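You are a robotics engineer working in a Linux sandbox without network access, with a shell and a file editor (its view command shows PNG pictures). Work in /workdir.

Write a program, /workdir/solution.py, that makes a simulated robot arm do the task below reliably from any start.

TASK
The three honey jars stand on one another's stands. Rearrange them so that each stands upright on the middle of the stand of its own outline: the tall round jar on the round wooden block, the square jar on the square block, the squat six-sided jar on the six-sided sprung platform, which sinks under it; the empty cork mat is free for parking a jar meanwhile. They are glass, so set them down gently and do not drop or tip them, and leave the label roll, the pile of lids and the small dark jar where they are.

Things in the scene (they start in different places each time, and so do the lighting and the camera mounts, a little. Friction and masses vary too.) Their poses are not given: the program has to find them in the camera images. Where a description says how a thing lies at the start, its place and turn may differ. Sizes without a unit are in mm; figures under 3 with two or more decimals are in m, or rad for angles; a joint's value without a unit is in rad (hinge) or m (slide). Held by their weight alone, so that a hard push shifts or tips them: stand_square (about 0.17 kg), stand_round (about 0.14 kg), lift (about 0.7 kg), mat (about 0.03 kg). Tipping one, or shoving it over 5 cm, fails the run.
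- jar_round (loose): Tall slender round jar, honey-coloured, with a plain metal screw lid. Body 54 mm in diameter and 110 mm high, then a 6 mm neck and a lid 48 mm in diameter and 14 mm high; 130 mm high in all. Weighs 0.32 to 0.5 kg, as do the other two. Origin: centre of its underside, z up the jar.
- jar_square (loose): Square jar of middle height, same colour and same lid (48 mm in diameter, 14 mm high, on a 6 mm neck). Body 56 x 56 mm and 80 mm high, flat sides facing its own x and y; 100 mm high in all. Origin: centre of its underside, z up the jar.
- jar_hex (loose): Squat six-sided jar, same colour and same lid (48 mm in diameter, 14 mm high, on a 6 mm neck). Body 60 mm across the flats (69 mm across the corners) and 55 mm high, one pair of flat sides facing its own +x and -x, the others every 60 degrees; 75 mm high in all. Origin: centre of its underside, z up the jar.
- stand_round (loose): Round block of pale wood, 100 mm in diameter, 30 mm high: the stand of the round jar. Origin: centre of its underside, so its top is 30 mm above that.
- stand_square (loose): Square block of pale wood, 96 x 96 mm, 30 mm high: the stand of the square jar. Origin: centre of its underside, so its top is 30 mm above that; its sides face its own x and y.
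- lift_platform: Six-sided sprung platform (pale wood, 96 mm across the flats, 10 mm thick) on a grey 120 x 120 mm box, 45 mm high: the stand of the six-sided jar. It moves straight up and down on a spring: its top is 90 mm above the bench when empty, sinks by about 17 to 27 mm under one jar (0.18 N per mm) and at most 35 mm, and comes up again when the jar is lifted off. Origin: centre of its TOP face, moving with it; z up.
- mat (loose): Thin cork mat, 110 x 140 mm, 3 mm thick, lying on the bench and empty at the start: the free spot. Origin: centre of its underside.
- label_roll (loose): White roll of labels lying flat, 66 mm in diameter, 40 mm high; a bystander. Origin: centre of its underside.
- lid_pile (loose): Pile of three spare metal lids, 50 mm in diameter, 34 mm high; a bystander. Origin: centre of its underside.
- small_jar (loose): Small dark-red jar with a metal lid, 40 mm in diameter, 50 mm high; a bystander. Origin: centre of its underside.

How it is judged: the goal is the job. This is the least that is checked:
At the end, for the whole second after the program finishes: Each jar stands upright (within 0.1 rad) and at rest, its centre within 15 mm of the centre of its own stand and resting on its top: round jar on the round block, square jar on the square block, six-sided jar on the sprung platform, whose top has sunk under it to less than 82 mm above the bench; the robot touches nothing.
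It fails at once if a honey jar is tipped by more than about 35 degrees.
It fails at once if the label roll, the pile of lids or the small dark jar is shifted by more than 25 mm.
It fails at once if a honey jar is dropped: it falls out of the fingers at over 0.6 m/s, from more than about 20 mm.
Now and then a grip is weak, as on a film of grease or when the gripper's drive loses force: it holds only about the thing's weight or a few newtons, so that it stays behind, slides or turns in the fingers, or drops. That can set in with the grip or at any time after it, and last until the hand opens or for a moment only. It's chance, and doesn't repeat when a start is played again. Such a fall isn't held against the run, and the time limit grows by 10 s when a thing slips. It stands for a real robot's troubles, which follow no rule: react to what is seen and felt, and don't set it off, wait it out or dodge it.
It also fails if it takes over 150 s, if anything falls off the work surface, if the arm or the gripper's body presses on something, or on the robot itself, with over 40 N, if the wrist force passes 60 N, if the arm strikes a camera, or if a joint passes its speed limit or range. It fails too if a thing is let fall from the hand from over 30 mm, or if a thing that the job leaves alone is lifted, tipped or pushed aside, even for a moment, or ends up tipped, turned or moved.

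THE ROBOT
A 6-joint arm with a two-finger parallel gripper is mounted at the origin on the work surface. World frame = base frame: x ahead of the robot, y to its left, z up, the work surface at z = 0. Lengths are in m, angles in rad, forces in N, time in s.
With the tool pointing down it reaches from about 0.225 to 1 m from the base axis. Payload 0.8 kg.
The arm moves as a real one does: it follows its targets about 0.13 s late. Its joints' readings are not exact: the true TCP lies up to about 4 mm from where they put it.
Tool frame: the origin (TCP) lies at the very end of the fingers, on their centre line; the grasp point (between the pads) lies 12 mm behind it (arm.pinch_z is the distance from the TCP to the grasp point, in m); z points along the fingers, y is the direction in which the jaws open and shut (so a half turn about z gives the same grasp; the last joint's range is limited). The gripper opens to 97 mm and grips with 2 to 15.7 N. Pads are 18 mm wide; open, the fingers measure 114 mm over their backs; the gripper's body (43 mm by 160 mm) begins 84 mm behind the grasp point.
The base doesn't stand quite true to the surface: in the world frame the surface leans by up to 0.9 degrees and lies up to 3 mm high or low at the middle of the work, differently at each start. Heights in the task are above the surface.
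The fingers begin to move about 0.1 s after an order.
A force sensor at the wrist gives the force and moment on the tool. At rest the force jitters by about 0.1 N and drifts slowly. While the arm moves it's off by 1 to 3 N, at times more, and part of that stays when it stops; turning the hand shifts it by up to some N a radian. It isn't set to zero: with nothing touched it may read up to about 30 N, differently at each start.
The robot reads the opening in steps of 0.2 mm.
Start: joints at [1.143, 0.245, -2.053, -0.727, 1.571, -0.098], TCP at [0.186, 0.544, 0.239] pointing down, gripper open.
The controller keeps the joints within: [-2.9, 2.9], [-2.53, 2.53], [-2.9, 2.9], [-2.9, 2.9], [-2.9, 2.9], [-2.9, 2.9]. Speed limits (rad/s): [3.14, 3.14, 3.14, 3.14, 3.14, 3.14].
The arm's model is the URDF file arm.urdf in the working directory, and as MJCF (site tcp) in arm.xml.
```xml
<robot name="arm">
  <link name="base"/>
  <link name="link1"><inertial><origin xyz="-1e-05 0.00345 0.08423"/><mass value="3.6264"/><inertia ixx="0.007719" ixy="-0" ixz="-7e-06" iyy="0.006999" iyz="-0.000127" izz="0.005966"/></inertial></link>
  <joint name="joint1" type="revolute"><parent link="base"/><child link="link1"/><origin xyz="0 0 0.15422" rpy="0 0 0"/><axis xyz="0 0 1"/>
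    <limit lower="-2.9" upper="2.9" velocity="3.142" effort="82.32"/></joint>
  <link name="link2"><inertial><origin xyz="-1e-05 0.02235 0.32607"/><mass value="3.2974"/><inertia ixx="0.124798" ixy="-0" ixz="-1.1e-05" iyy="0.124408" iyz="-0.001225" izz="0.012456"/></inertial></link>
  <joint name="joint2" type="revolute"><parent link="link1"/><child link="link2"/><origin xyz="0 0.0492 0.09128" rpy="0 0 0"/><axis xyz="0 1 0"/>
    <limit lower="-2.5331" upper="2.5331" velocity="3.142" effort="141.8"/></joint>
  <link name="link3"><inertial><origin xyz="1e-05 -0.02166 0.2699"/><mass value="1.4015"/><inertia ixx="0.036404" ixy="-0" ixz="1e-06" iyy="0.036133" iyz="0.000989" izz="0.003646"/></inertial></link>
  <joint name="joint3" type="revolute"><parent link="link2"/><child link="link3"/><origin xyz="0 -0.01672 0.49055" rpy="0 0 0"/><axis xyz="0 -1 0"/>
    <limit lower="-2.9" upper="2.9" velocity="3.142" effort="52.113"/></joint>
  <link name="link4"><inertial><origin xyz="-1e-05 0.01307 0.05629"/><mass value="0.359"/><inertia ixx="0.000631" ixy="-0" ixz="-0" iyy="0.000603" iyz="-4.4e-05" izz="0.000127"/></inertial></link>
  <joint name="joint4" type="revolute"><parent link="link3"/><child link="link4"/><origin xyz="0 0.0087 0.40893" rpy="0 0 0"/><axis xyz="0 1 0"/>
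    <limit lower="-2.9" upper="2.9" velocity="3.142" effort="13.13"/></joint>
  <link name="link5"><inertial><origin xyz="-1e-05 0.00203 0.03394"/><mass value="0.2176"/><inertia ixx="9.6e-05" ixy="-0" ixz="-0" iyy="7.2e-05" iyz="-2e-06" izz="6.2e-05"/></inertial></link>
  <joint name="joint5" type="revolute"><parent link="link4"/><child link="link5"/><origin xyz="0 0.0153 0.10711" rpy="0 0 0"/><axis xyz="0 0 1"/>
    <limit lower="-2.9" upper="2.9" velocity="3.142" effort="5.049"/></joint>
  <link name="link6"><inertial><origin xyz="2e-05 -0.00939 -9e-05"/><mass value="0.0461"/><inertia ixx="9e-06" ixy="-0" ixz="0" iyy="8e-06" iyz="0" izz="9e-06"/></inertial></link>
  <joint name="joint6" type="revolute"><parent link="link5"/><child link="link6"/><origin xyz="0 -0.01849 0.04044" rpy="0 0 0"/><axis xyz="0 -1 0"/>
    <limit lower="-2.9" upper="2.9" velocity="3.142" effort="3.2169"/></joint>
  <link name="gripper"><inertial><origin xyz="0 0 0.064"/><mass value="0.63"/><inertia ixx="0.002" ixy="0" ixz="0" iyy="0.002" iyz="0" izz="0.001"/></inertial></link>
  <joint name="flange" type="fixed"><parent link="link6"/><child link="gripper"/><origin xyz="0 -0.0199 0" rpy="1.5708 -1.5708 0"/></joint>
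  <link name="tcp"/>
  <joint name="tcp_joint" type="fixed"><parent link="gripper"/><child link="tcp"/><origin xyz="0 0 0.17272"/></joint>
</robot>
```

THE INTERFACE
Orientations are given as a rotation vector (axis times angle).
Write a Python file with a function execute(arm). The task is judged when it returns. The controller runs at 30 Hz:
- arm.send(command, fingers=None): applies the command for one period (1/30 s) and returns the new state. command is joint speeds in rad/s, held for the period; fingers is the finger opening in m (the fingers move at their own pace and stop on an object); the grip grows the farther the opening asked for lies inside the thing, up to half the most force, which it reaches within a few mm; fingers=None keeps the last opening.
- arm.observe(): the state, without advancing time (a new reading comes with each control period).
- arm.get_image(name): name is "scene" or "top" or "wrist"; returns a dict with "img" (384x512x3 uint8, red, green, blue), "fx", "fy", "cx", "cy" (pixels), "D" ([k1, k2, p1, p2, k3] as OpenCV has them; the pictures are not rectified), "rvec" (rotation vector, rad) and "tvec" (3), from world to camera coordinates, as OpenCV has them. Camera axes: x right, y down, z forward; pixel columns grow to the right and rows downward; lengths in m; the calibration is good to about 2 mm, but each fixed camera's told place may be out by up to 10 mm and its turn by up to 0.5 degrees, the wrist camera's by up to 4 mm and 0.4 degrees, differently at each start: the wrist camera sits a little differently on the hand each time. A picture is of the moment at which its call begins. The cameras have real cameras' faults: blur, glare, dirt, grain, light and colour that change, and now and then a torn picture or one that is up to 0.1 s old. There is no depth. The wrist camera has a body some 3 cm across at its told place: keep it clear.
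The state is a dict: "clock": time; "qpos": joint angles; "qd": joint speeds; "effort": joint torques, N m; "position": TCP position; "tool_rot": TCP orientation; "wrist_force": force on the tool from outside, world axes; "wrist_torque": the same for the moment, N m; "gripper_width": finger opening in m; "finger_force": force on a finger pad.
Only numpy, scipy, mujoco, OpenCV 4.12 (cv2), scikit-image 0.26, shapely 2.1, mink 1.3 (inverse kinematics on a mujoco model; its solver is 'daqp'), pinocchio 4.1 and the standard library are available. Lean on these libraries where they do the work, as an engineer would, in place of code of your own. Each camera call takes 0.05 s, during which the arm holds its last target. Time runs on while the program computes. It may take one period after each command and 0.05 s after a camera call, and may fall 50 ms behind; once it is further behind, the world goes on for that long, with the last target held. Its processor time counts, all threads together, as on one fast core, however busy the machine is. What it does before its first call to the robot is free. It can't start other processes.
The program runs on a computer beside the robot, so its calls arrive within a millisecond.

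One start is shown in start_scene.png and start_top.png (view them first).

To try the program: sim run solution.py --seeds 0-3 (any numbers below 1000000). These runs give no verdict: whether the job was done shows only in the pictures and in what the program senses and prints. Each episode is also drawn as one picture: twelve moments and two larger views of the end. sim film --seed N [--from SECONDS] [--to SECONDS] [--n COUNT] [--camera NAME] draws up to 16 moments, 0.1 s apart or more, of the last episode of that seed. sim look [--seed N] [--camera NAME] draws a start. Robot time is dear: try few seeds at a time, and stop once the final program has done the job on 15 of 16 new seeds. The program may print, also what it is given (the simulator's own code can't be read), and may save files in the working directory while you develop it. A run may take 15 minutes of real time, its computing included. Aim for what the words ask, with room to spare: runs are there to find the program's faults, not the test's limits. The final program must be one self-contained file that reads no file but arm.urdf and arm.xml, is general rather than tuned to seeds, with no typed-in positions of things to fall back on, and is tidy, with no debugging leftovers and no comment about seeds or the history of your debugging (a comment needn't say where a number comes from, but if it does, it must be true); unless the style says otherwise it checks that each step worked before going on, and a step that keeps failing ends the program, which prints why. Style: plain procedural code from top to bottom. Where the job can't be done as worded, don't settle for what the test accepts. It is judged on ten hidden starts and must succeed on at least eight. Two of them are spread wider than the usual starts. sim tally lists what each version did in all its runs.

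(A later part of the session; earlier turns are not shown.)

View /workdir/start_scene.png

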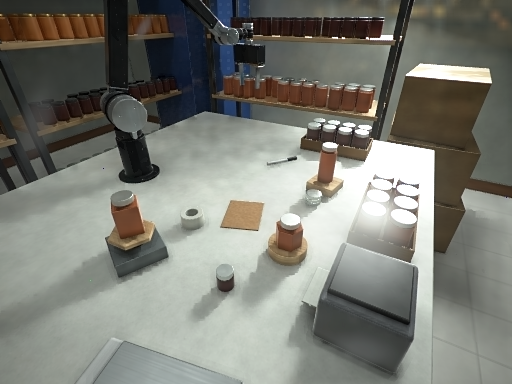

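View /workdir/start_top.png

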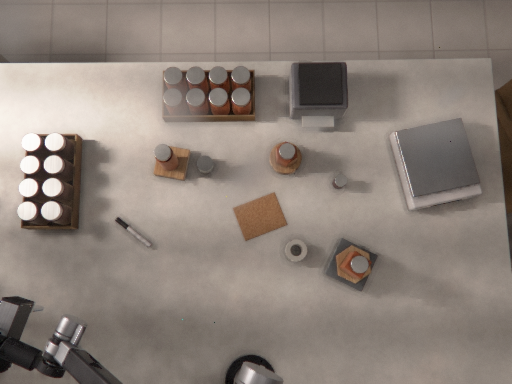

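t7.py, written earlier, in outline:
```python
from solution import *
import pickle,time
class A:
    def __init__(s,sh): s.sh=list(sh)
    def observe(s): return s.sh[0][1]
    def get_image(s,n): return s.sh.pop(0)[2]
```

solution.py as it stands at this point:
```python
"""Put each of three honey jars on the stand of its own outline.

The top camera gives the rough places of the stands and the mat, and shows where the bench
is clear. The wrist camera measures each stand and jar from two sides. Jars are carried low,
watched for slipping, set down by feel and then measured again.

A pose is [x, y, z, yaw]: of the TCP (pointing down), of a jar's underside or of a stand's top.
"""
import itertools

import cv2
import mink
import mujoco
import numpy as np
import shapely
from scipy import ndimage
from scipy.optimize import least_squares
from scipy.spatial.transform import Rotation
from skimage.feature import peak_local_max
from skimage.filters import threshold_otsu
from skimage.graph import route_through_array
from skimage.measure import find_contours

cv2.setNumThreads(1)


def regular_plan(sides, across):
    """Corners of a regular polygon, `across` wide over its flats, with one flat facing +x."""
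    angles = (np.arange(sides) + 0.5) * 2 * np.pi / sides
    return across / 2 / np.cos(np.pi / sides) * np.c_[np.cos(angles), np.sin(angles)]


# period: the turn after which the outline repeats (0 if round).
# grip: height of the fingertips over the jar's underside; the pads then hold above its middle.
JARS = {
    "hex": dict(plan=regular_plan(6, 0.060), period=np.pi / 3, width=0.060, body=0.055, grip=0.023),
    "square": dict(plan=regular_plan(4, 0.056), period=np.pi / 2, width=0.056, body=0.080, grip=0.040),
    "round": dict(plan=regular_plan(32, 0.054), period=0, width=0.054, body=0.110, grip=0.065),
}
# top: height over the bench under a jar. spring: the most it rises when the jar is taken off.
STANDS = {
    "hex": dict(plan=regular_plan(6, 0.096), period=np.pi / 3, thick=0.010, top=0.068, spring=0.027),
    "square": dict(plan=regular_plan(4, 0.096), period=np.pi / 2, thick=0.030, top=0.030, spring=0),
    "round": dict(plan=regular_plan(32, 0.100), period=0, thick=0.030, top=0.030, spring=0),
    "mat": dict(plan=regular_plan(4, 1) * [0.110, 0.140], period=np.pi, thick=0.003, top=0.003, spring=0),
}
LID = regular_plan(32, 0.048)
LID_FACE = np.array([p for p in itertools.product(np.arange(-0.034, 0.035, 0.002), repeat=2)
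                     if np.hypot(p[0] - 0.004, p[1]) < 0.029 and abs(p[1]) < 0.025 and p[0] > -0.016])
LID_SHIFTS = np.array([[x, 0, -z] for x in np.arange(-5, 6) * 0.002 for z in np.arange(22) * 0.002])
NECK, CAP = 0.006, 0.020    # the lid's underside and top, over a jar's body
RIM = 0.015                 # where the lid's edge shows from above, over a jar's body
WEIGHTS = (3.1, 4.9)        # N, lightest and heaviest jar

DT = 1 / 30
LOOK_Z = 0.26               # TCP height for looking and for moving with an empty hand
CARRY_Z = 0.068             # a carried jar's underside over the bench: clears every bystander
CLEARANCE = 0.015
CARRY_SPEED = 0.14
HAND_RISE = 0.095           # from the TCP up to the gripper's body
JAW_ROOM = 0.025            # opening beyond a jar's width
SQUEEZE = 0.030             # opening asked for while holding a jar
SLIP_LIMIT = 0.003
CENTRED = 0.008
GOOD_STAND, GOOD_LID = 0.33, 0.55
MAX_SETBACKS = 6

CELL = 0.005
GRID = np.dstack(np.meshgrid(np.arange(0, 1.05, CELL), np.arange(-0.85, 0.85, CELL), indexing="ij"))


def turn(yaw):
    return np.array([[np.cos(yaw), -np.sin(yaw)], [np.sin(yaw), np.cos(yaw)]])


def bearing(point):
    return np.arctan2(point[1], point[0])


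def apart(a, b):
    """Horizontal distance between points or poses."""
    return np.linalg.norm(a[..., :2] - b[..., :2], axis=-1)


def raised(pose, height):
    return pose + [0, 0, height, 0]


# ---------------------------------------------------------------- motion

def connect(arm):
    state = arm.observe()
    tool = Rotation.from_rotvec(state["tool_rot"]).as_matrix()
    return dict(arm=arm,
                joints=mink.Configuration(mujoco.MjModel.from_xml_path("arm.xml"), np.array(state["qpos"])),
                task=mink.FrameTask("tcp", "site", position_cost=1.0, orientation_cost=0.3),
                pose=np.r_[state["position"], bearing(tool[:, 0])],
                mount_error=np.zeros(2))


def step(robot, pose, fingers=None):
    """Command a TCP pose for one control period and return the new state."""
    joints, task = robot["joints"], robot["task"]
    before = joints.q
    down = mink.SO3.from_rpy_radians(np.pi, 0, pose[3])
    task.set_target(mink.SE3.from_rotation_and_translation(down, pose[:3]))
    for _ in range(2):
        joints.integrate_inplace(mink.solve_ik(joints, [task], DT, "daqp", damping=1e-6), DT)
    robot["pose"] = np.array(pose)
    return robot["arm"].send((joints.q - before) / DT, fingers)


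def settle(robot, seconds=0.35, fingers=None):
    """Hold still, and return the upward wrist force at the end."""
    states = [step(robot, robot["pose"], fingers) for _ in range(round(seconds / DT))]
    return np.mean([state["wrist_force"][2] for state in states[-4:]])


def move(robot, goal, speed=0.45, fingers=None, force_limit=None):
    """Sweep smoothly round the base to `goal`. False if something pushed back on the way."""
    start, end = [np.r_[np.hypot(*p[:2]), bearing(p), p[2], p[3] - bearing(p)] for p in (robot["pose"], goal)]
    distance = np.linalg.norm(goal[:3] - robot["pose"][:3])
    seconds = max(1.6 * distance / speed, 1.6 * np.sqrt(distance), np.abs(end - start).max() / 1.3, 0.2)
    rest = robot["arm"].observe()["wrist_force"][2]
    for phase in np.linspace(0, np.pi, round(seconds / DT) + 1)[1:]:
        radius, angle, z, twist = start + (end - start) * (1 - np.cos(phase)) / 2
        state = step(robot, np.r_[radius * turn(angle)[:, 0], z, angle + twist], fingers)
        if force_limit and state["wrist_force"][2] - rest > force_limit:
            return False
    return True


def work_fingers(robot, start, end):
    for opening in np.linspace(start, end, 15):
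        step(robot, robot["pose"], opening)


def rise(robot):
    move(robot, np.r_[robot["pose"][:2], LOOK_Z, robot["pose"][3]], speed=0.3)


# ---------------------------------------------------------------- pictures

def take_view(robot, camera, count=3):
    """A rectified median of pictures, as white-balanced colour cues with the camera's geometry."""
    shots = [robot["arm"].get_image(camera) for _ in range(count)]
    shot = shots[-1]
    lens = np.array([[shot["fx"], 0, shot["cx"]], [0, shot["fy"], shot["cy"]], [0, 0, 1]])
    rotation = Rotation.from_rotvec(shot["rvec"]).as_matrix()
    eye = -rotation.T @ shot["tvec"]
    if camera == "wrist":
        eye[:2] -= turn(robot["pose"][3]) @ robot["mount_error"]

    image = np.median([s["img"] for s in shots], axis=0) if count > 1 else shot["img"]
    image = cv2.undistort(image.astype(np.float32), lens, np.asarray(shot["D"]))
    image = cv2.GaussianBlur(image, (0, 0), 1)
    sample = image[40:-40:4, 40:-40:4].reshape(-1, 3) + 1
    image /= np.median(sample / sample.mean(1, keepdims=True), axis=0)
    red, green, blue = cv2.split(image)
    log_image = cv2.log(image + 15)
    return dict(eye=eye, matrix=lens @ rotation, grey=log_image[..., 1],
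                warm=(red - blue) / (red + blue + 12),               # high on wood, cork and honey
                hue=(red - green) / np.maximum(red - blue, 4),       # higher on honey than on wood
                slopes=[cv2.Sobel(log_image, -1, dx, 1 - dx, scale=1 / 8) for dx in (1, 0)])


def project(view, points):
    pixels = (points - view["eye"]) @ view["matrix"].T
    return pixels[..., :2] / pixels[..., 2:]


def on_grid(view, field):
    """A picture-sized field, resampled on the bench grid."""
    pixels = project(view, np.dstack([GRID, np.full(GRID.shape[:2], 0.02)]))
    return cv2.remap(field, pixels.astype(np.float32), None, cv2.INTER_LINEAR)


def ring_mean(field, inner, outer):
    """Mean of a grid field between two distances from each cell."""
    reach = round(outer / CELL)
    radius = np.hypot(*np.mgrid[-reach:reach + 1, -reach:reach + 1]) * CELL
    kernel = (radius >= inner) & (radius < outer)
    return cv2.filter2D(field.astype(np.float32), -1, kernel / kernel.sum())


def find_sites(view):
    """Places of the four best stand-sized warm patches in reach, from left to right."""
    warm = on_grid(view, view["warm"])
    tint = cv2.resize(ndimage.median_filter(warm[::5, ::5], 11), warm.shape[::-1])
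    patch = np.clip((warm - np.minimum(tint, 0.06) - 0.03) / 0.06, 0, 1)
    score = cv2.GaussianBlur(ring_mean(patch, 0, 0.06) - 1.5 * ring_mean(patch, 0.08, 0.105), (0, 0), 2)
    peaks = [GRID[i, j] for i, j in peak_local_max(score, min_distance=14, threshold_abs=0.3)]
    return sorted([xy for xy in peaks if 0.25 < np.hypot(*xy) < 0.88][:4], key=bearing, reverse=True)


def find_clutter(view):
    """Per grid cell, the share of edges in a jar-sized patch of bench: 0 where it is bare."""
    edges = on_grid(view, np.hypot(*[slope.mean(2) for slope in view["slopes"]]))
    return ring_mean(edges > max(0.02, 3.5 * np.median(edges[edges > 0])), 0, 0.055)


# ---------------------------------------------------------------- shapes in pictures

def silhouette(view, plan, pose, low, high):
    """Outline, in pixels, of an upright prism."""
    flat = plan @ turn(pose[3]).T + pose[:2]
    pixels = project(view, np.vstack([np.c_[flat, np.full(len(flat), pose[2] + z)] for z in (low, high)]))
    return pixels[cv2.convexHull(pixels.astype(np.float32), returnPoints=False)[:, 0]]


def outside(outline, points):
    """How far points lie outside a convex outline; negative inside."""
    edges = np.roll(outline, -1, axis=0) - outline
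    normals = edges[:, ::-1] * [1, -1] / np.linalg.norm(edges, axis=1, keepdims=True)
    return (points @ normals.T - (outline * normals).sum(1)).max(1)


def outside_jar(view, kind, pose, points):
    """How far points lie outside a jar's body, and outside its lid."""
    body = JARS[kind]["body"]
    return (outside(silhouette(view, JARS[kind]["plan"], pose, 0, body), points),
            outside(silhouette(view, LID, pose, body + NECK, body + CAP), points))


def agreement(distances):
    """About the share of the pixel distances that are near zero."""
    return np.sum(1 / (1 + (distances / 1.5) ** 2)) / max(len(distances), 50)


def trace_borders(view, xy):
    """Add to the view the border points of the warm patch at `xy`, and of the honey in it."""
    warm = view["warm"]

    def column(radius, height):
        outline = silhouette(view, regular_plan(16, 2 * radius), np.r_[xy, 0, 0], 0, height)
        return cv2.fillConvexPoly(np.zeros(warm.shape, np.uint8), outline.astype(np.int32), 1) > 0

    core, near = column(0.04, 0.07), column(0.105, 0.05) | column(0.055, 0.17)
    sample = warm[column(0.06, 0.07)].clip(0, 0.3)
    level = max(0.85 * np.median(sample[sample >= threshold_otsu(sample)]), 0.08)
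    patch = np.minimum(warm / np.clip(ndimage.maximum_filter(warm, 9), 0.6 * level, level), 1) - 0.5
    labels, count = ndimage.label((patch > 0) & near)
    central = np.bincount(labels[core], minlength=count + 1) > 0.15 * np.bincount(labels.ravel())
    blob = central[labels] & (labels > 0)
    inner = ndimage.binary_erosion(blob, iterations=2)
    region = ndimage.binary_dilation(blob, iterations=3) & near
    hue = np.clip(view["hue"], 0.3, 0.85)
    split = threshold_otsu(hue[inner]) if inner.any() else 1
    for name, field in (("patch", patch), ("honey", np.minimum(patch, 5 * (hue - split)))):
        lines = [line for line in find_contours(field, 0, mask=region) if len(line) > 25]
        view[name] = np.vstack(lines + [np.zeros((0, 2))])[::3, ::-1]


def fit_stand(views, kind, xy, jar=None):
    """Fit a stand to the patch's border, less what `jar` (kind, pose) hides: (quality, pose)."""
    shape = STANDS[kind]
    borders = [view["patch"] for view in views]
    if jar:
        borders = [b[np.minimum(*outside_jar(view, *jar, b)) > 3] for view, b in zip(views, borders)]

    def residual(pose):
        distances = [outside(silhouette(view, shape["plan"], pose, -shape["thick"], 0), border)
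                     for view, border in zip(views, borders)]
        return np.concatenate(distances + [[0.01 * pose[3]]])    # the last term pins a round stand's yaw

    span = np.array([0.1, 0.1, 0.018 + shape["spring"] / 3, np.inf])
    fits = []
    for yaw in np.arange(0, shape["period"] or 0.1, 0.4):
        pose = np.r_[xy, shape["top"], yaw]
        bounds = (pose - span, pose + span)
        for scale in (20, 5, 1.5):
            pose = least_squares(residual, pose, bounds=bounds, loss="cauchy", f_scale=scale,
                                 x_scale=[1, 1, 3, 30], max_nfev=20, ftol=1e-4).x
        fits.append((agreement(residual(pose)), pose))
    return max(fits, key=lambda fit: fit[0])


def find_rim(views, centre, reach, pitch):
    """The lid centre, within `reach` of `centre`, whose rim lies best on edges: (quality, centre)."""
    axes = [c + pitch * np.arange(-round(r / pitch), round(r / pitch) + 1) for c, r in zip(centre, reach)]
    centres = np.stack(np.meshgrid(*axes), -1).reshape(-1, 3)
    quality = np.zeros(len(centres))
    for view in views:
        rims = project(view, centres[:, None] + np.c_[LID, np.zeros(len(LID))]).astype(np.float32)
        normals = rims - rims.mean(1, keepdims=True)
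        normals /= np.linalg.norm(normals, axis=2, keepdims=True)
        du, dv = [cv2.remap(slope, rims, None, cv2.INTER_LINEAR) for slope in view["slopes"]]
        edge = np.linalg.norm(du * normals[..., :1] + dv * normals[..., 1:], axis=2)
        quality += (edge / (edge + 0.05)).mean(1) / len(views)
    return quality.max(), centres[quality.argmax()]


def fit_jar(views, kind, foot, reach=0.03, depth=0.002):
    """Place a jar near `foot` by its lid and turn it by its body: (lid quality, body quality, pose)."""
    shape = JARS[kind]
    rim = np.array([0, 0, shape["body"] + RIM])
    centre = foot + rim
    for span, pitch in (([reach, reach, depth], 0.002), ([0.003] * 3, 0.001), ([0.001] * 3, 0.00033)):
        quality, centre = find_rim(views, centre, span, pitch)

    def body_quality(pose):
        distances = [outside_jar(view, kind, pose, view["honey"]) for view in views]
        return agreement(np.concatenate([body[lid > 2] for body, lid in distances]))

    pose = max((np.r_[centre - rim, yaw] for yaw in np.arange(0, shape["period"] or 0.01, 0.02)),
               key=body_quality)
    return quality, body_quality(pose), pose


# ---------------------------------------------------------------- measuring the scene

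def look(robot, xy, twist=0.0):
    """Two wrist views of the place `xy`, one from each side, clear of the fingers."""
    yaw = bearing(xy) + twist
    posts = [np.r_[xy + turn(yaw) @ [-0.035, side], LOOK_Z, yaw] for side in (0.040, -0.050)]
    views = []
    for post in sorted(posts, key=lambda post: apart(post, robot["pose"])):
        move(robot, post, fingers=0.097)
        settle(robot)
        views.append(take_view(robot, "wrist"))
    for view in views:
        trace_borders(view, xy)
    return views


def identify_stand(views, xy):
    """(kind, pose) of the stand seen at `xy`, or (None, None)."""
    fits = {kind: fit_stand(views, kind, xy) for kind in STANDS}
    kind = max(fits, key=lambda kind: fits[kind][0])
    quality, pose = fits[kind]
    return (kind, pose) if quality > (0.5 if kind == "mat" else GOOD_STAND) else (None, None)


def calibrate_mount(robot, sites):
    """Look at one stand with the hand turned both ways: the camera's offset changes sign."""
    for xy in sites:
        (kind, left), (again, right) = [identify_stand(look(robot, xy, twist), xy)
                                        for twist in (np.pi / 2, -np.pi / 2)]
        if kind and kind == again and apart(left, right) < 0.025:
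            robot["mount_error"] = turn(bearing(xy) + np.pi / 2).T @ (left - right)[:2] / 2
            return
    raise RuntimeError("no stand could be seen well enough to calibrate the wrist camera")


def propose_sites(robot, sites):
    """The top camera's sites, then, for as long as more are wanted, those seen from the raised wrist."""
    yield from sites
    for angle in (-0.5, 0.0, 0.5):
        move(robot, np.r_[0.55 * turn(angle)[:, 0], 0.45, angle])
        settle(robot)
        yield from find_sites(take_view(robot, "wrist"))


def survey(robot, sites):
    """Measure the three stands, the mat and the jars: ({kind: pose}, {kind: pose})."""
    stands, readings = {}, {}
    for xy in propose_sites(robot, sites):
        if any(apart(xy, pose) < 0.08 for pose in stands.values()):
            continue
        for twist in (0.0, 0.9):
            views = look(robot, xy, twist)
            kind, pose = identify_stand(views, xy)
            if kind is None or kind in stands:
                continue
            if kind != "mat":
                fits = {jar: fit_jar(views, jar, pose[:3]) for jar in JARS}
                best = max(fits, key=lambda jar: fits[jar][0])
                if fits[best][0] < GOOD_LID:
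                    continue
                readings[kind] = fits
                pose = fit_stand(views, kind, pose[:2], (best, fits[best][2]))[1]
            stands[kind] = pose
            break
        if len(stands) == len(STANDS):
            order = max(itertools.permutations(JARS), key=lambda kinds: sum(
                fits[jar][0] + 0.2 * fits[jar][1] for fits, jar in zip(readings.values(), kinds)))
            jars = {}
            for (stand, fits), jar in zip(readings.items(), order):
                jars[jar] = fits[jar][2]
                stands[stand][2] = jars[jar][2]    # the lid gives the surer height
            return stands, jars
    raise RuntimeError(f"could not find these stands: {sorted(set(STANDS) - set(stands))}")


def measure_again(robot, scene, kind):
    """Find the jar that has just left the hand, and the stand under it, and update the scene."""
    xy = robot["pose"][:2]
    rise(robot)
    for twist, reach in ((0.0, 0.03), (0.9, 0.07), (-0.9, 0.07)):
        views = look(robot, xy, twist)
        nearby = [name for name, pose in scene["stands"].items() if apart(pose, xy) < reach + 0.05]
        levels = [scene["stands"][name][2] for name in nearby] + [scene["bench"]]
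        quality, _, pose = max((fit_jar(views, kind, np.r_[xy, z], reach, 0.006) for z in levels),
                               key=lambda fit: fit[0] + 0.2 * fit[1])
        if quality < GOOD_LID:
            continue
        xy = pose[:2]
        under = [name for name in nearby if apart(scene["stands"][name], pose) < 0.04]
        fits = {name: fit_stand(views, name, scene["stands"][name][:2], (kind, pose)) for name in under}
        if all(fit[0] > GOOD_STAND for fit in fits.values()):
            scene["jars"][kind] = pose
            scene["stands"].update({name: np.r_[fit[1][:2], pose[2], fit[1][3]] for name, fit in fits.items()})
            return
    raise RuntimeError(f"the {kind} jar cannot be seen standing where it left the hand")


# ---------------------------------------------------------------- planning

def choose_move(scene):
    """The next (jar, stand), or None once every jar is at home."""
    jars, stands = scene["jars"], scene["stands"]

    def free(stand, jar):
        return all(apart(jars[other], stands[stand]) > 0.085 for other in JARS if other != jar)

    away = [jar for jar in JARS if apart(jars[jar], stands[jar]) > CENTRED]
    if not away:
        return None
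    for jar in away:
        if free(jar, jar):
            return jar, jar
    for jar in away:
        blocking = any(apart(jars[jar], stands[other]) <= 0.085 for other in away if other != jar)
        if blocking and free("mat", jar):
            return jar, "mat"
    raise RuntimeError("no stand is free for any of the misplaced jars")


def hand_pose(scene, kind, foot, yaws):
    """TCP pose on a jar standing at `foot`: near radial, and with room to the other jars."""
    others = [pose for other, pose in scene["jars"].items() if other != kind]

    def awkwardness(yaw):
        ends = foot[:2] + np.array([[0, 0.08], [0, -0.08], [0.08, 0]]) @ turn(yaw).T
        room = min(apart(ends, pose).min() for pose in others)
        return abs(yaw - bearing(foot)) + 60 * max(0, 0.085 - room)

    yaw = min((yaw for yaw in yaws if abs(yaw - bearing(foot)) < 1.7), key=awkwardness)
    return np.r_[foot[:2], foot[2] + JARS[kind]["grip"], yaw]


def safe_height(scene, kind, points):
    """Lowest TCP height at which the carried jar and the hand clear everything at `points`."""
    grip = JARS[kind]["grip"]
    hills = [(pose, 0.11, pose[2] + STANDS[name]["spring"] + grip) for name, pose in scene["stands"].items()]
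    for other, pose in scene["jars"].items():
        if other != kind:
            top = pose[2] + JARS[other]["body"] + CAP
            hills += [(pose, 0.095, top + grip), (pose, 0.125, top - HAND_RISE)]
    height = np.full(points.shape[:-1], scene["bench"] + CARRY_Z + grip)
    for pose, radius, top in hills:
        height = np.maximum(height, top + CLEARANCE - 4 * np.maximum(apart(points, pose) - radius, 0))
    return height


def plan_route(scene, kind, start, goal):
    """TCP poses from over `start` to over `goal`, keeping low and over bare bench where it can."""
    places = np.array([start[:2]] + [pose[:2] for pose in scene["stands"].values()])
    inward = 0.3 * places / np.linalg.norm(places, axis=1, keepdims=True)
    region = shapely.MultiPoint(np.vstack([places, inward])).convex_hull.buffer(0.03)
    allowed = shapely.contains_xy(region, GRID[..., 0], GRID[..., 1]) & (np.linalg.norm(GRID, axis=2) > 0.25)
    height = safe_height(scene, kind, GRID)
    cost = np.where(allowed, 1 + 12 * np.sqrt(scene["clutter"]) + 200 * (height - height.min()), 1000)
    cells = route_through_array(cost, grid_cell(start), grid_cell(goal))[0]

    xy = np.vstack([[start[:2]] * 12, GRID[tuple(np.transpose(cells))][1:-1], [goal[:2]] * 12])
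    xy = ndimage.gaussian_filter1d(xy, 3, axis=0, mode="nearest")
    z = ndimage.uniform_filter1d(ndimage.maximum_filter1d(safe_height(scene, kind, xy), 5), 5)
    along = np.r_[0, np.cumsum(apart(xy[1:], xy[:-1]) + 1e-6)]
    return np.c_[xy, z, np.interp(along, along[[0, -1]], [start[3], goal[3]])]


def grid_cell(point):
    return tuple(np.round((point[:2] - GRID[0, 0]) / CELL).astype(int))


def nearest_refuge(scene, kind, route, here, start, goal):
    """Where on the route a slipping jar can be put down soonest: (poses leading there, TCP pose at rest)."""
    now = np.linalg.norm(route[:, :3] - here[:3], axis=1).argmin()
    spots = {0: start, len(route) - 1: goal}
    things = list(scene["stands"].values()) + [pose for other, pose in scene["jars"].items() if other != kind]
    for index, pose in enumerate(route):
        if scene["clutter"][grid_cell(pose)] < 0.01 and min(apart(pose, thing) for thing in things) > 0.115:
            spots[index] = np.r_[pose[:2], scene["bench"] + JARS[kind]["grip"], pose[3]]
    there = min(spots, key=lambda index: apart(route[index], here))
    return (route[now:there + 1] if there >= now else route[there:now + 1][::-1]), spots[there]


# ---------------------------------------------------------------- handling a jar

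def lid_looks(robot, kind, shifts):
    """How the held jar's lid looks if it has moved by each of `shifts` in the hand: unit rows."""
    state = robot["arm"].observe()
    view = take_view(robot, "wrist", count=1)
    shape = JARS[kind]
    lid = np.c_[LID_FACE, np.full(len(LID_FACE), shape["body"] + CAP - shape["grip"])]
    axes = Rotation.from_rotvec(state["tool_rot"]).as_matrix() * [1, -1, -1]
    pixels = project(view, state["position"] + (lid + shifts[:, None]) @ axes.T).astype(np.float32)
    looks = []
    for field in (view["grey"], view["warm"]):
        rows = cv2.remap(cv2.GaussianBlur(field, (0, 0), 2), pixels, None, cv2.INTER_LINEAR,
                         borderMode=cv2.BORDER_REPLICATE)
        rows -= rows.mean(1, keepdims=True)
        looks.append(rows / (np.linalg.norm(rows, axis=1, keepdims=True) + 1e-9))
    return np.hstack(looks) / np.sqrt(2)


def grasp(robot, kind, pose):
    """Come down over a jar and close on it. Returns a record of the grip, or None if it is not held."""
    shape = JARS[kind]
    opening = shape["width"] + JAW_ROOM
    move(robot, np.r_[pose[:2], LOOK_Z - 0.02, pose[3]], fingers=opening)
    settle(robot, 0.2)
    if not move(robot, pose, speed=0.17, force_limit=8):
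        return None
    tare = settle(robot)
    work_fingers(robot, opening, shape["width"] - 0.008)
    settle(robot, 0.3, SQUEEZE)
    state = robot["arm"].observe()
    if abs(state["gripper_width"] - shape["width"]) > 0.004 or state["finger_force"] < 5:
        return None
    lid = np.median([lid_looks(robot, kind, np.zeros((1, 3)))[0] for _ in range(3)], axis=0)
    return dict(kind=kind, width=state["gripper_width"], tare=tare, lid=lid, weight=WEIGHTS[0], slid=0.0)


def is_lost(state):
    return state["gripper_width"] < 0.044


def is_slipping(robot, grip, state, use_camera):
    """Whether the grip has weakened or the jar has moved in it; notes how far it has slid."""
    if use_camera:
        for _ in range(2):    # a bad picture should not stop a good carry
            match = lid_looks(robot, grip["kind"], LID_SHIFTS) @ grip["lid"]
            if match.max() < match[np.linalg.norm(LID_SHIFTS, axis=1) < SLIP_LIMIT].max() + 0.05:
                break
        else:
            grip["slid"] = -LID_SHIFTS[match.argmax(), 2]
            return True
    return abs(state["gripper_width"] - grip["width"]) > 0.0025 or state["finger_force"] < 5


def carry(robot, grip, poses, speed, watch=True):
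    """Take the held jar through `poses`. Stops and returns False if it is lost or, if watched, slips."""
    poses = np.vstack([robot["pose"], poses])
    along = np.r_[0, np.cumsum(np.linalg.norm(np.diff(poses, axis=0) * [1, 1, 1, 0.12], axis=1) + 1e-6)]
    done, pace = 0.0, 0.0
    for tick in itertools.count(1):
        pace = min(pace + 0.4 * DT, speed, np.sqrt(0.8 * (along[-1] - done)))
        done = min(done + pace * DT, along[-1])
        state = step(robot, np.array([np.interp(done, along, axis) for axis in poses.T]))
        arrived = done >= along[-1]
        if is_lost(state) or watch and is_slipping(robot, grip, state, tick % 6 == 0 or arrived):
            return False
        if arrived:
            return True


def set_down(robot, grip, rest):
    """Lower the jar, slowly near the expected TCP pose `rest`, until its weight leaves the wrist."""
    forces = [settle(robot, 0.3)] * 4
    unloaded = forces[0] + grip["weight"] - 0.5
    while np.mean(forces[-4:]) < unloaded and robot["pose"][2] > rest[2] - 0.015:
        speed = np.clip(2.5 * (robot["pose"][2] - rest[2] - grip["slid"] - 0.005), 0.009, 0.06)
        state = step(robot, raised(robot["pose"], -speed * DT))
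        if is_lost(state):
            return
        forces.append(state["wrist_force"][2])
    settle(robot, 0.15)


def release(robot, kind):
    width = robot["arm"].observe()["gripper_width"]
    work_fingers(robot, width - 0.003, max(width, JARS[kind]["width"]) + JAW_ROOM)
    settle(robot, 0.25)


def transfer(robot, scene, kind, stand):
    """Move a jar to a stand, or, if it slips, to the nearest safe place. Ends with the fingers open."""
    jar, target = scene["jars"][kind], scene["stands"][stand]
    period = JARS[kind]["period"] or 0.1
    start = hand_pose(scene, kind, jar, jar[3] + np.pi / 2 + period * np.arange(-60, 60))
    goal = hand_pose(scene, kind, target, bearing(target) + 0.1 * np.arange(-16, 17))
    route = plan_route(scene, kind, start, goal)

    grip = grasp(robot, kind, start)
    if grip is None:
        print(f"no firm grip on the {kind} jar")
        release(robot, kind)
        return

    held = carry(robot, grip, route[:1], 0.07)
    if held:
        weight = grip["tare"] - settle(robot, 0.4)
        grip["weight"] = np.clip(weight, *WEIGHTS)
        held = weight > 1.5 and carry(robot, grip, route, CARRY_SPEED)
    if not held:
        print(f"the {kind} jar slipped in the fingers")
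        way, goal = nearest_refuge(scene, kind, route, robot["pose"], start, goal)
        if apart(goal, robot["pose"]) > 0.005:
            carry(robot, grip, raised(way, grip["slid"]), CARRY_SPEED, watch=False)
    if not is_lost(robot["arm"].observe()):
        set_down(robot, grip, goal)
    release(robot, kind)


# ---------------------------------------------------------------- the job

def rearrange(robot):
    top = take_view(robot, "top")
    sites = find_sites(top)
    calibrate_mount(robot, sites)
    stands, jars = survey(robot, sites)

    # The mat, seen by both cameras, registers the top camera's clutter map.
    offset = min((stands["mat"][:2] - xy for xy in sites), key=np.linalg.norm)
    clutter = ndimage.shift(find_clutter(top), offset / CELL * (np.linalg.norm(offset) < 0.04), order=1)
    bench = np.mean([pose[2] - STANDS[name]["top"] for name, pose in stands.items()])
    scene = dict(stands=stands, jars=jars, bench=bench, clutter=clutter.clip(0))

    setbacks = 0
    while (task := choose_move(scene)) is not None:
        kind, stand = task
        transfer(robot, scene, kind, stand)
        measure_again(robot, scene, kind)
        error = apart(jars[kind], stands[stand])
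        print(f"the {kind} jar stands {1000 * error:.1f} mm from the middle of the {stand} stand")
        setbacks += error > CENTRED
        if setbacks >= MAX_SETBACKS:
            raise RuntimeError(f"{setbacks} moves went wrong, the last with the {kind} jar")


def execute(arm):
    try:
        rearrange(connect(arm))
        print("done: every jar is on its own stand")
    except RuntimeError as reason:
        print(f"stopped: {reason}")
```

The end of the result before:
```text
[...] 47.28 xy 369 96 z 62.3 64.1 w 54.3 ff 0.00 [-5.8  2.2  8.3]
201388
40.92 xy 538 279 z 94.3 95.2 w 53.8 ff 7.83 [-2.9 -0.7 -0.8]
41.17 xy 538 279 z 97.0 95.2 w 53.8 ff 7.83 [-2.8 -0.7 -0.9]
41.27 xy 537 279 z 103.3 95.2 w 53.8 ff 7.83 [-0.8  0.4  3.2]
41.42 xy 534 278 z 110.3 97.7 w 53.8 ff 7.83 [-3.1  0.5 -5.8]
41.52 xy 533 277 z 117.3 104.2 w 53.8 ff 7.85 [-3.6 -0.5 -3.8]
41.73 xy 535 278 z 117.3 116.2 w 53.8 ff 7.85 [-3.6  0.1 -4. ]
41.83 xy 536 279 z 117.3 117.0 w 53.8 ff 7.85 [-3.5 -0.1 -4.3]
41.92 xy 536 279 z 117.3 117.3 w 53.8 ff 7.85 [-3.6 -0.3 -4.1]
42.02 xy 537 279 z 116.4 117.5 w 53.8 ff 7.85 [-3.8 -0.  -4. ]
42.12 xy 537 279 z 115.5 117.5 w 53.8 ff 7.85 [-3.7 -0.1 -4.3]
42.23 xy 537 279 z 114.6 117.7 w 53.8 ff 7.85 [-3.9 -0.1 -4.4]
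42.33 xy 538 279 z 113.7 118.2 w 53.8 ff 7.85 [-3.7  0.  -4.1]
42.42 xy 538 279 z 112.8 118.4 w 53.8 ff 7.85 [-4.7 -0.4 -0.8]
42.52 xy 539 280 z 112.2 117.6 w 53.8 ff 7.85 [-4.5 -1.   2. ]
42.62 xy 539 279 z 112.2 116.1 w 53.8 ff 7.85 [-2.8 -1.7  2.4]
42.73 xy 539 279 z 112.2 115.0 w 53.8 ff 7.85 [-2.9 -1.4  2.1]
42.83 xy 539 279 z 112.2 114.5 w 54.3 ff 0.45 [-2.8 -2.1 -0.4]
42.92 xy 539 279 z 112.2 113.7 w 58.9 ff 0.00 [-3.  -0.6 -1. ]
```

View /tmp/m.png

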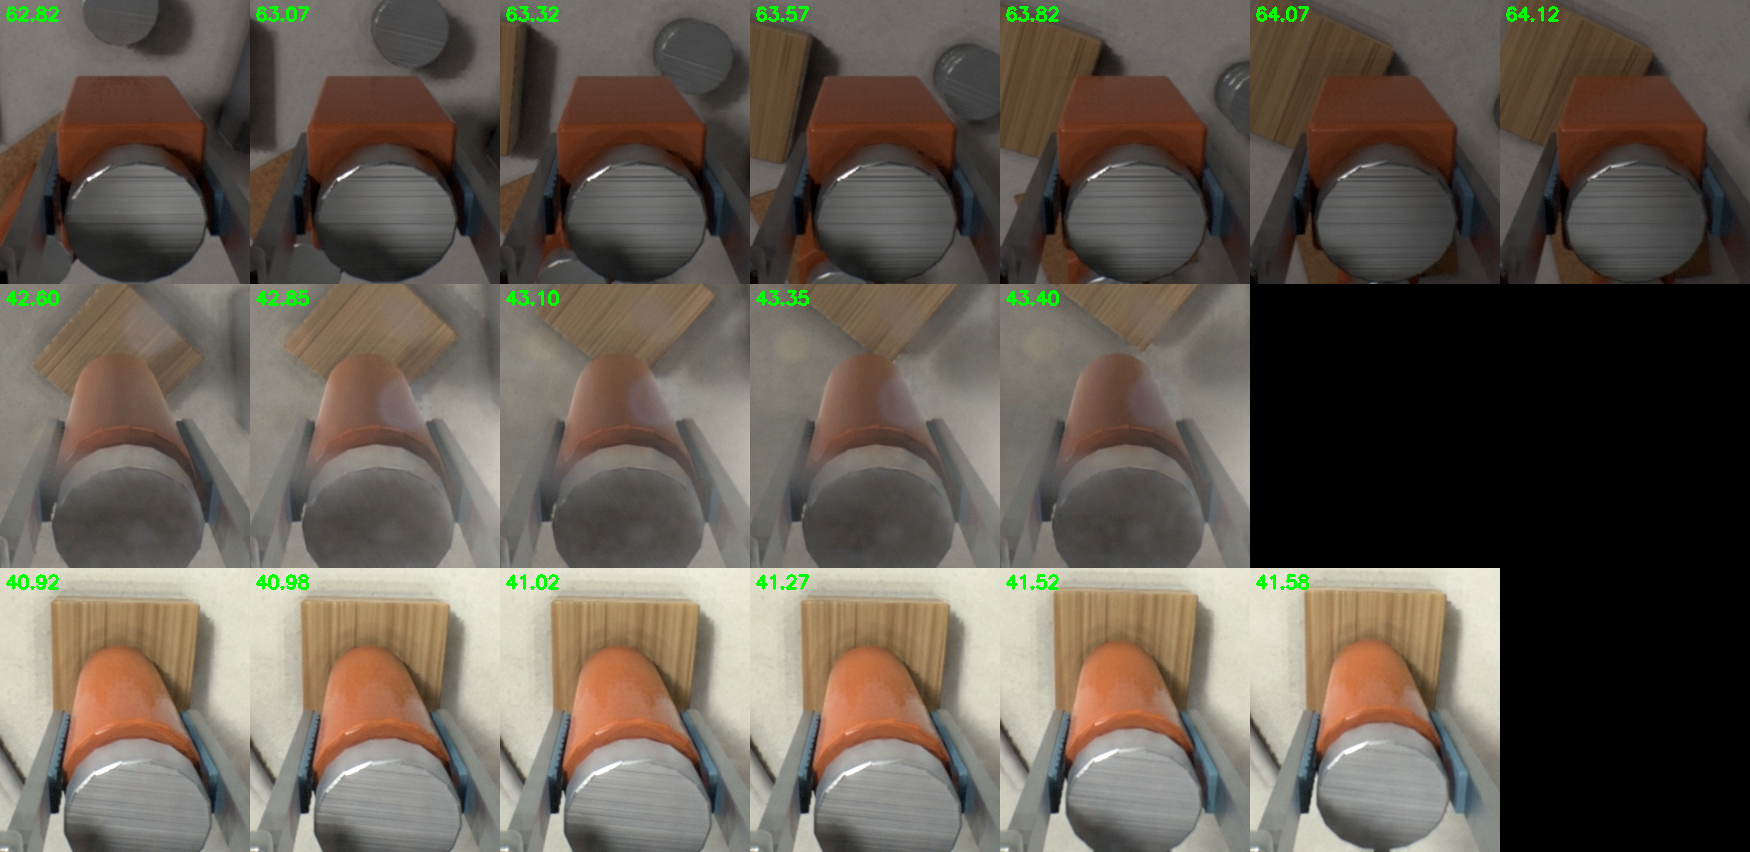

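```bash
cd /workdir; cat > t10.py <<'E'
from t7 import *
import glob,sys
seqs=[]
for f in glob.glob('data/r*.pkl')+['data/q610131.pkl','data/q828557.pkl']:
    L=pickle.load(open(f,'rb'));last=-9
    for sh in L['shots']:
        st=sh[1]
        if st['gripper_width']>.07: continue
        if sh[2]['img'].ndim<3: sh[2]['img']=cv2.imdecode(sh[2]['img'],1)
        if st['clock']-last>3: seqs.append((f,'hex' if st['gripper_width']>.058 else 'square' if st['gripper_width']>.055 else 'round',[]))
        last=st['clock'];v=take_view(rb([sh],[0,0]),'wrist',1);seqs[-1][2].append((st,{k:v[k] for k in('eye','matrix','grey','warm')}))
def looks(st,view,kind,shifts,s1,s2,face,sat):
    shape=JARS[kind]
    lid = np.c_[LID_FACE, np.full(len(LID_FACE), shape["body"] + CAP - shape["grip"])]
    if face:
        g=np.array([p for p in itertools.product(np.arange(.004,.036,.002),np.arange(-.022,.023,.002))]);g=g[outside(shape['plan']@turn(np.pi/2).T,g)<.002]
        lid=np.vstack([lid[np.hypot(lid[:,0],lid[:,1])<.027],np.c_[g,np.full(len(g),shape['body']-shape['grip'])][np.hypot(*g.T)>.016]])
    axes = Rotation.from_rotvec(st["tool_rot"]).as_matrix() * [1, -1, -1]
    px = project(view, st["position"] + (lid + shifts[:, None]) @ axes.T).astype(np.float32);o=[]
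    for f,c in ((view['grey'],.03),(view['warm'],.02)):
        b=cv2.GaussianBlur(f,(0,0),s1)
        if s2:b=b-cv2.GaussianBlur(f,(0,0),s2)
        if sat:b=np.tanh(b/c)
        r=cv2.remap(b,px,None,cv2.INTER_LINEAR,borderMode=cv2.BORDER_REPLICATE);r-=r.mean(1,keepdims=True);o.append(r/(np.linalg.norm(r,axis=1,keepdims=True)+1e-9))
    return np.hstack(o)/2**.5
near=np.linalg.norm(LID_SHIFTS,axis=1)<.003
for cfg in [(2,0,0,0),(2,6,0,0),(2,6,0,1),(2,6,1,1),(1.5,4,1,1),(3,8,1,1)]:
    R=[]
    for f,kind,S in seqs:
        ref=np.median([looks(*s,kind,np.zeros((1,3)),*cfg)[0] for s in S[:3 if 'data/r' in f else 1]],0)
        for st,v in S:
            c=looks(st,v,kind,LID_SHIFTS,*cfg)@ref;R.append((c[~near].max()-c[near].max(),f[5:11],round(st['clock'],2),round(float(c[near].max()),2),round(-LID_SHIFTS[c.argmax(),2]*1e3)))
    R.sort(reverse=True);print(cfg,len(R),'median %.2f'%np.median([r[0] for r in R]))
    for r in R[:9]:print('   %.2f'%r[0],*r[1:])
E
python t10.py
```

```text
(2, 0, 0, 0) 930 median -0.02
   0.50 r48993 59.44 0.26 0
   0.50 q61013 22.54 0.46 22
   0.38 q61013 22.49 0.59 18
   0.35 r35484 58.24 0.56 2
   0.30 r77404 43.35 0.48 0
   0.22 r48993 58.64 0.26 0
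   0.22 r48993 77.44 0.17 20
   0.20 r20138 41.58 0.71 14
   0.17 r96999 29.62 0.29 6
(2, 6, 0, 0) 930 median -0.13
   0.83 q61013 22.54 -0.01 22
   0.74 q61013 22.49 0.09 18
   0.71 r48993 59.44 0.02 2
   0.63 r77404 91.87 -0.06 12
   0.51 r35484 58.24 0.03 2
   0.45 q82855 24.61 -0.06 28
   0.43 r20138 41.58 0.36 14
   0.35 r24787 39.79 0.15 16
   0.34 r77404 43.35 0.04 0
(2, 6, 0, 1) 930 median -0.13
   0.82 q61013 22.54 -0.04 26
   0.81 q61013 22.49 -0.01 22
   0.57 r35484 58.24 0.0 2
   0.50 r48993 59.44 0.06 2
   0.46 r20138 41.58 0.29 14
   0.43 r77404 91.87 -0.05 12
   0.38 q82855 24.61 0.05 28
   0.38 r77404 43.35 0.04 0
   0.26 r20138 41.52 0.53 10
(2, 6, 1, 1) 930 median -0.09
   0.92 q61013 22.54 -0.11 24
   0.91 q61013 22.49 -0.09 20
   0.67 r35484 58.24 -0.01 2
   0.55 r77404 43.35 0.03 0
   0.54 r48993 59.44 0.03 2
   0.48 r20138 41.58 0.3 12
   0.37 r77404 91.87 0.1 14
   0.27 r24787 39.79 0.07 14
   0.27 q82855 24.61 0.15 24
(1.5, 4, 1, 1) 930 median -0.15
   0.83 q61013 22.49 -0.06 20
   0.83 q61013 22.54 -0.08 24
   0.60 r20138 41.58 0.16 12
   0.49 r35484 58.24 0.06 2
   0.45 r48993 59.44 0.05 2
   0.42 r77404 43.35 -0.0 0
   0.40 r77404 91.87 0.0 14
   0.28 q82855 24.61 0.08 20
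   0.27 r77404 43.4 0.4 0
(3, 8, 1, 1) 930 median -0.06
   0.98 q61013 22.54 -0.14 24
   0.93 q61013 22.49 -0.07 24
   0.79 r35484 58.24 -0.04 2
   0.64 r48993 59.44 -0.01 2
   0.58 r77404 43.35 0.11 0
   0.41 r96999 29.62 -0.09 0
   0.39 r20138 41.58 0.4 16
   0.30 r77404 91.87 0.25 14
   0.27 r48993 58.64 -0.11 32
```

```bash
cd /workdir; python - <<'E'
s=open('t10.py').read()
s=s.replace("c=looks(st,v,kind","c=looks(S[0][0],dict(v,eye=S[0][1]['eye'],matrix=S[0][1]['matrix']),kind").replace("[(2,0,0,0),(2,6,0,0),(2,6,0,1),(2,6,1,1),(1.5,4,1,1),(3,8,1,1)]","[(2,0,0,0),(2,6,0,0),(2,6,0,1),(1.5,4,0,1),(1.5,4,1,1)]")
open('t10.py','w').write(s)
E
python t10.py
```

```text
(2, 0, 0, 0) 930 median -0.02
   0.50 q61013 22.54 0.46 22
   0.38 q61013 22.49 0.59 18
   0.20 r20138 41.58 0.71 14
   0.11 r96999 64.12 0.4 18
   0.11 r96999 64.07 0.4 18
   0.08 r20138 41.52 0.85 10
   0.06 r96999 63.82 0.42 24
   0.03 r20138 30.57 0.73 26
   0.03 r20138 30.32 0.72 28
(2, 6, 0, 0) 930 median -0.13
   0.83 q61013 22.54 -0.01 22
   0.74 q61013 22.49 0.09 18
   0.43 r20138 41.58 0.36 14
   0.22 r20138 41.52 0.57 10
   -0.02 r77404 30.8 0.4 0
   -0.03 r77404 76.15 0.8 2
   -0.03 r77404 30.58 0.43 2
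   -0.04 r77404 77.9 0.81 2
   -0.04 r96999 83.15 0.7 2
(2, 6, 0, 1) 930 median -0.13
   0.82 q61013 22.54 -0.04 26
   0.81 q61013 22.49 -0.01 22
   0.46 r20138 41.58 0.29 14
   0.26 r20138 41.52 0.53 10
   0.01 r96999 82.57 0.51 4
   0.00 r77404 30.8 0.35 6
   0.00 r96999 81.57 0.61 4
   -0.00 r96999 82.07 0.54 2
   -0.00 r96999 83.15 0.54 2
(1.5, 4, 0, 1) 930 median -0.21
   0.76 q61013 22.49 -0.05 24
   0.70 q61013 22.54 -0.02 28
   0.51 r20138 41.58 0.18 14
   0.32 r20138 41.52 0.43 10
   -0.03 r96999 64.12 0.26 2
   -0.03 r96999 64.07 0.27 0
   -0.04 r96999 83.07 0.51 0
   -0.04 r96999 83.15 0.52 0
   -0.04 r96999 82.07 0.54 0
(1.5, 4, 1, 1) 930 median -0.15
   0.83 q61013 22.49 -0.06 20
   0.83 q61013 22.54 -0.08 24
   0.60 r20138 41.58 0.16 12
   0.26 r20138 41.52 0.51 8
   -0.01 r96999 64.12 0.35 0
   -0.02 r96999 64.07 0.36 0
   -0.02 r96999 83.07 0.55 0
   -0.03 r96999 82.07 0.62 0
   -0.03 r77404 29.08 0.33 0
```

```bash
cd /workdir; python - <<'E'
s=open('solution.py').read()
def rep(a,b):
    global s
    assert s.count(a)==1,(s.count(a),a);s=s.replace(a,b)
a=s.index('def lid_looks');b=s.index('def carry(')
s=s[:a]+'''def lid_patterns(view, pixels):
    """The fine pattern of light and colour at each row of pixels, as unit vectors."""
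    patterns = []
    for field in (view["grey"], view["warm"]):
        detail = cv2.GaussianBlur(field, (0, 0), 2) - cv2.GaussianBlur(field, (0, 0), 6)
        rows = cv2.remap(detail, pixels, None, cv2.INTER_LINEAR, borderMode=cv2.BORDER_REPLICATE)
        rows -= rows.mean(1, keepdims=True)
        patterns.append(rows / (np.linalg.norm(rows, axis=1, keepdims=True) + 1e-9))
    return np.hstack(patterns) / np.sqrt(2)


def memorise_lid(robot, kind):
    """The held lid's pattern, and the pixels at which it would show after each of LID_SHIFTS."""
    view = take_view(robot, "wrist")
    state = robot["arm"].observe()
    lid = np.c_[LID_FACE, np.full(len(LID_FACE), JARS[kind]["body"] + CAP - JARS[kind]["grip"])]
    upright = Rotation.from_rotvec(state["tool_rot"]).as_matrix() * [1, -1, -1]
    pixels = project(view, state["position"] + (lid + LID_SHIFTS[:, None]) @ upright.T).astype(np.float32)
    unmoved = np.linalg.norm(LID_SHIFTS, axis=1).argmin()
    return lid_patterns(view, pixels)[unmoved], pixels


def grasp(robot, kind, pose):
    """Come down over a jar and close on it. Returns a record of the grip, or None if it is not held."""
    shape = JARS[kind]
    opening = shape["width"] + JAW_ROOM
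    over_lid = raised(pose, shape["body"] + CAP - shape["grip"] + CLEARANCE)
    move(robot, np.r_[pose[:2], LOOK_Z - 0.02, pose[3]], fingers=opening)
    move(robot, over_lid)
    if not move(robot, pose, speed=0.075, force_limit=7):
        move(robot, over_lid)
        return None
    tare = settle(robot)
    work_fingers(robot, opening, shape["width"] - 0.008)
    settle(robot, 0.3, SQUEEZE)
    state = robot["arm"].observe()
    if abs(state["gripper_width"] - shape["width"]) > 0.004 or state["finger_force"] < FIRM_GRIP:
        return None
    pattern, pixels = memorise_lid(robot, kind)
    return dict(width=state["gripper_width"], tare=tare, weight=WEIGHTS[0], pattern=pattern, pixels=pixels,
                depth=shape["body"] - shape["grip"], slid=0.0)


def is_lost(state):
    return state["gripper_width"] < 0.044


def is_slipping(robot, grip, state, use_camera):
    """Whether the grip has weakened or the jar has moved in it; notes how far it has slid."""
    if abs(state["gripper_width"] - grip["width"]) > 0.0025:    # the pads have left the jar's body
        grip["slid"] = grip["depth"] + NECK
        return True
    weak = state["finger_force"] < FIRM_GRIP
    if not (use_camera or weak):
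        return False
    in_place = np.linalg.norm(LID_SHIFTS, axis=1) < 0.003
    for _ in range(2):    # one bad picture should not stop a good carry
        match = lid_patterns(take_view(robot, "wrist", count=1), grip["pixels"]) @ grip["pattern"]
        if match.max() < match[in_place].max() + 0.06:
            return weak
    grip["slid"] = -LID_SHIFTS[match.argmax(), 2]
    return True


'''+s[b:]
rep("SLIP_LIMIT = 0.003\n","FIRM_GRIP = 5               # N on a pad\n")
rep("GOOD_LID = 0.33, 0.55","GOOD_LID = 0.33, 0.52")
rep('''def set_down(robot, grip, rest):''','''def set_down(robot, grip, rest, pause):''')
rep("[settle(robot, 0.3)] * 4","[settle(robot, pause)] * 4")
rep('grip["slid"] - 0.005)','grip["slid"] - 0.006)')
rep("set_down(robot, grip, goal)","set_down(robot, grip, goal, pause=0.3 if held else 0.13)")
rep('''1 + 12 * np.sqrt(scene["clutter"]) + 200 * (height - height.min())''','''1 + 8 * clutter ** 0.5 + 40 * clutter ** 2 + 200 * (height - height.min())''')
rep('''    height = safe_height(scene, kind, GRID)
''','''    height, clutter = safe_height(scene, kind, GRID), scene["clutter"]
''')
rep('''        distances = [outside_jar(view, kind, pose, view["honey"]) for view in views]
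''','''        distances = [outside_jar(view, kind, pose, np.vstack([view["honey"], view["patch"]])) for view in views]
''')
a=s.index('    for twist, reach in');b=s.index('        under = [')
s=s[:a]+'''    for twist in (0.0, 0.9, -0.9, 0.0):
        views = look(robot, xy, twist)
        nearby = [name for name, pose in scene["stands"].items() if apart(pose, xy) < 0.11]
        levels = [scene["stands"][name][2] for name in nearby] + [scene["bench"]]
        quality, _, pose = max((fit_jar(views, kind, np.r_[xy, z], 0.06, 0.006) for z in levels),
                               key=lambda fit: fit[0] + 0.2 * fit[1])
        if quality < GOOD_LID:
            continue
        if apart(pose, xy) > 0.025:    # look again from right over it
            xy = pose[:2]
            continue
'''+s[b:]
a=s.index('def hand_pose');b=s.index('def safe_height')
s=s[:a]+'''def hand_pose(scene, kind, foot, yaws):
    """TCP pose on a jar standing at `foot`: near radial, with room for the hand and the fingers."""
    z = foot[2] + JARS[kind]["grip"]
    hand = np.array([[0, 0.08], [0, -0.08], [0.08, 0]])    # the ends of its body, and the camera
    fingers = np.array([[0, 0.05], [0, -0.05]])
    keep_off = [(hand, pose) for other, pose in scene["jars"].items() if other != kind]
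    keep_off += [(fingers, pose) for pose in scene["stands"].values() if pose[2] > z - CLEARANCE]

    def awkwardness(yaw):
        room = min(apart(foot[:2] + part @ turn(yaw).T, pose).min() for part, pose in keep_off)
        return abs(yaw - bearing(foot)) + 60 * max(0, 0.085 - room)

    return np.r_[foot[:2], z, min((yaw for yaw in yaws if abs(yaw - bearing(foot)) < 1.7), key=awkwardness)]


'''+s[b:]
open('solution.py','w').write(s)
E
python - <<'E'
import pickle,glob,numpy as np
for f in glob.glob('/workdir/data/r*.pkl'):
    L=pickle.load(open(f,'rb'));S=[s for p,s in L['steps']]
    ix=[i for i in range(1,len(S)) if S[i-1]['finger_force']>5 and S[i]['finger_force']<=5]
    print(f[-11:],['%.1f'%(np.mean([s['wrist_force'][2] for s in S[i-5:i-2]])-np.mean([s['wrist_force'][2] for s in S[i+10:i+16]])) for i in ix])
E
cat > inj.py <<'E'
_fs=find_sites;_c=[0]
def find_sites(v):
    r=_fs(v);_c[0]+=1
    return r[:1]+r[2:] if _c[0]==1 else r
_ca=carry;_n=[0];_st=step;_t=[None]
def carry(robot,grip,poses,speed,watch=True):
    if len(poses)>1 and watch:
        _n[0]+=1
        if _n[0] in(1,4): _t[0]=[0,grip['width'],_n[0]]
    return _ca(robot,grip,poses,speed,watch)
def step(robot,pose,fingers=None):
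    if _t[0]:
        _t[0][0]+=1;k,w,n=_t[0]
        if k==55: fingers=w-0.0001;print('  inject soft grip')
        if fingers is not None and k>55: _t[0]=None
    return _st(robot,pose,fingers)
E
cat solution.py inj.py dbg_tail.py | sed "s/for _n in/for _m in/; s/_wrap(_n)/_wrap(_m)/; s/^_step=step/_step=step/" > dbg_inj.py; sim run dbg_inj.py --seeds 35
```

```text
/r35484.pkl ['6.4', '6.4', '6.7', '-0.4']
r774042.pkl ['6.7', '13.1', '8.6', '-0.1', '7.5']
r201388.pkl ['8.7', '3.2', '6.4', '7.5', '-0.2']
r828557.pkl ['10.9', '6.3', '7.1', '-0.7']
r247873.pkl ['7.4', '7.6', '6.9', '-0.3']
/r96999.pkl ['8.7', '7.5', '6.1', '-0.3']
r489933.pkl ['7.3', '6.0', '8.4', '-0.2']
r610131.pkl ['6.6', '6.1', '8.7', '-0.3']
seed 35: ran (106.8 s, 4.47 s of it while the program computed)
  peaks (forces smoothed over 0.04 s; joint_speed as a share of its limit): {'wrist_N': 11.61, 'joint_speed': 0.65}
  printed:
      [0.1-7.7] calibrate_mount [-0.0032 -0.0011]
      [7.7-20.6] survey ({'square': array([0.5429, 0.2799, 0.0293, 0.4441]), 'hex': array([ 0.533 , -0.2148,  0.064 ,  0.4144]), 'round': array([ 0.5617, -0.381 ,  0.0254, -0.0034]), 'mat': array([ 0.5512,  0.0786, -0.0007, -0.8002])}, {'round': array([0.5369, 0.2786, 0.0293, 0.    ]), 'square': array([ 0.5277, -0.2108,  0.064 ,  1.    ]), 'hex': array([ 0.5608, -0.3829,  0.0254,  0.8   ])})
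      [20.6-25.7] grasp (0.060088, -0.64)
      [25.7-26.6] carry (True, 3.1, 0.0)
      inject soft grip
      [27.0-29.6] carry (False, 3.78, 0.0)
    the hex jar slipped in the fingers
      [29.6-32.4] set_down z-rest 0.0007
      [33.2-36.5] measure_again [ 0.3387 -0.2477 -0.0036  0.06  ]
    the hex jar stands 389.4 mm from the middle of the mat stand
      [36.5-42.0] grasp (0.053824, -0.82)
      [42.0-42.9] carry (True, 3.1, 0.0)
      [43.3-52.3] carry (True, 4.34, 0.0)
      [52.3-55.0] set_down z-rest 0.0000
      [55.7-58.9] measure_again [ 0.5631 -0.3813  0.024   0.    ]
    the round jar stands 1.3 mm from the middle of the round stand
      [58.9-62.9] grasp (0.055912, -0.79)
      [62.9-63.8] carry (True, 3.1, 0.0)
      [64.2-70.6] carry (True, 4.3, 0.0)
      [70.6-72.9] set_down z-rest 0.0023
      [73.7-77.0] measure_again [0.5473 0.2819 0.0283 0.46  ]
    the square jar stands 5.0 mm from the middle of the square stand
      [77.1-82.2] grasp (0.060088, -0.68)
      [82.2-83.2] carry (False, 3.1, 0.038)
    the hex jar slipped in the fingers
      [83.2-83.7] set_down z-rest 0.0515
      [84.5-87.6] measure_again [ 0.339  -0.248  -0.0043  0.02  ]
    the hex jar stands 196.8 mm from the middle of the hex stand
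      [87.6-91.3] grasp (0.060088, -0.92)
      [91.3-92.7] carry (True, 3.1, 0.0)
      inject soft grip
      [93.1-99.3] carry (True, 3.43, 0.0)
      [99.3-101.2] set_down z-rest 0.0051
      [102.0-105.2] measure_again [ 0.5337 -0.2148  0.0694  0.16  ]
    the hex jar stands 0.8 mm from the middle of the hex stand
    done: every jar is on its own stand
    data/r201388.pkl
seed 35 drawn, picture: /workdir/pics/film_18_35.png
1 run
```

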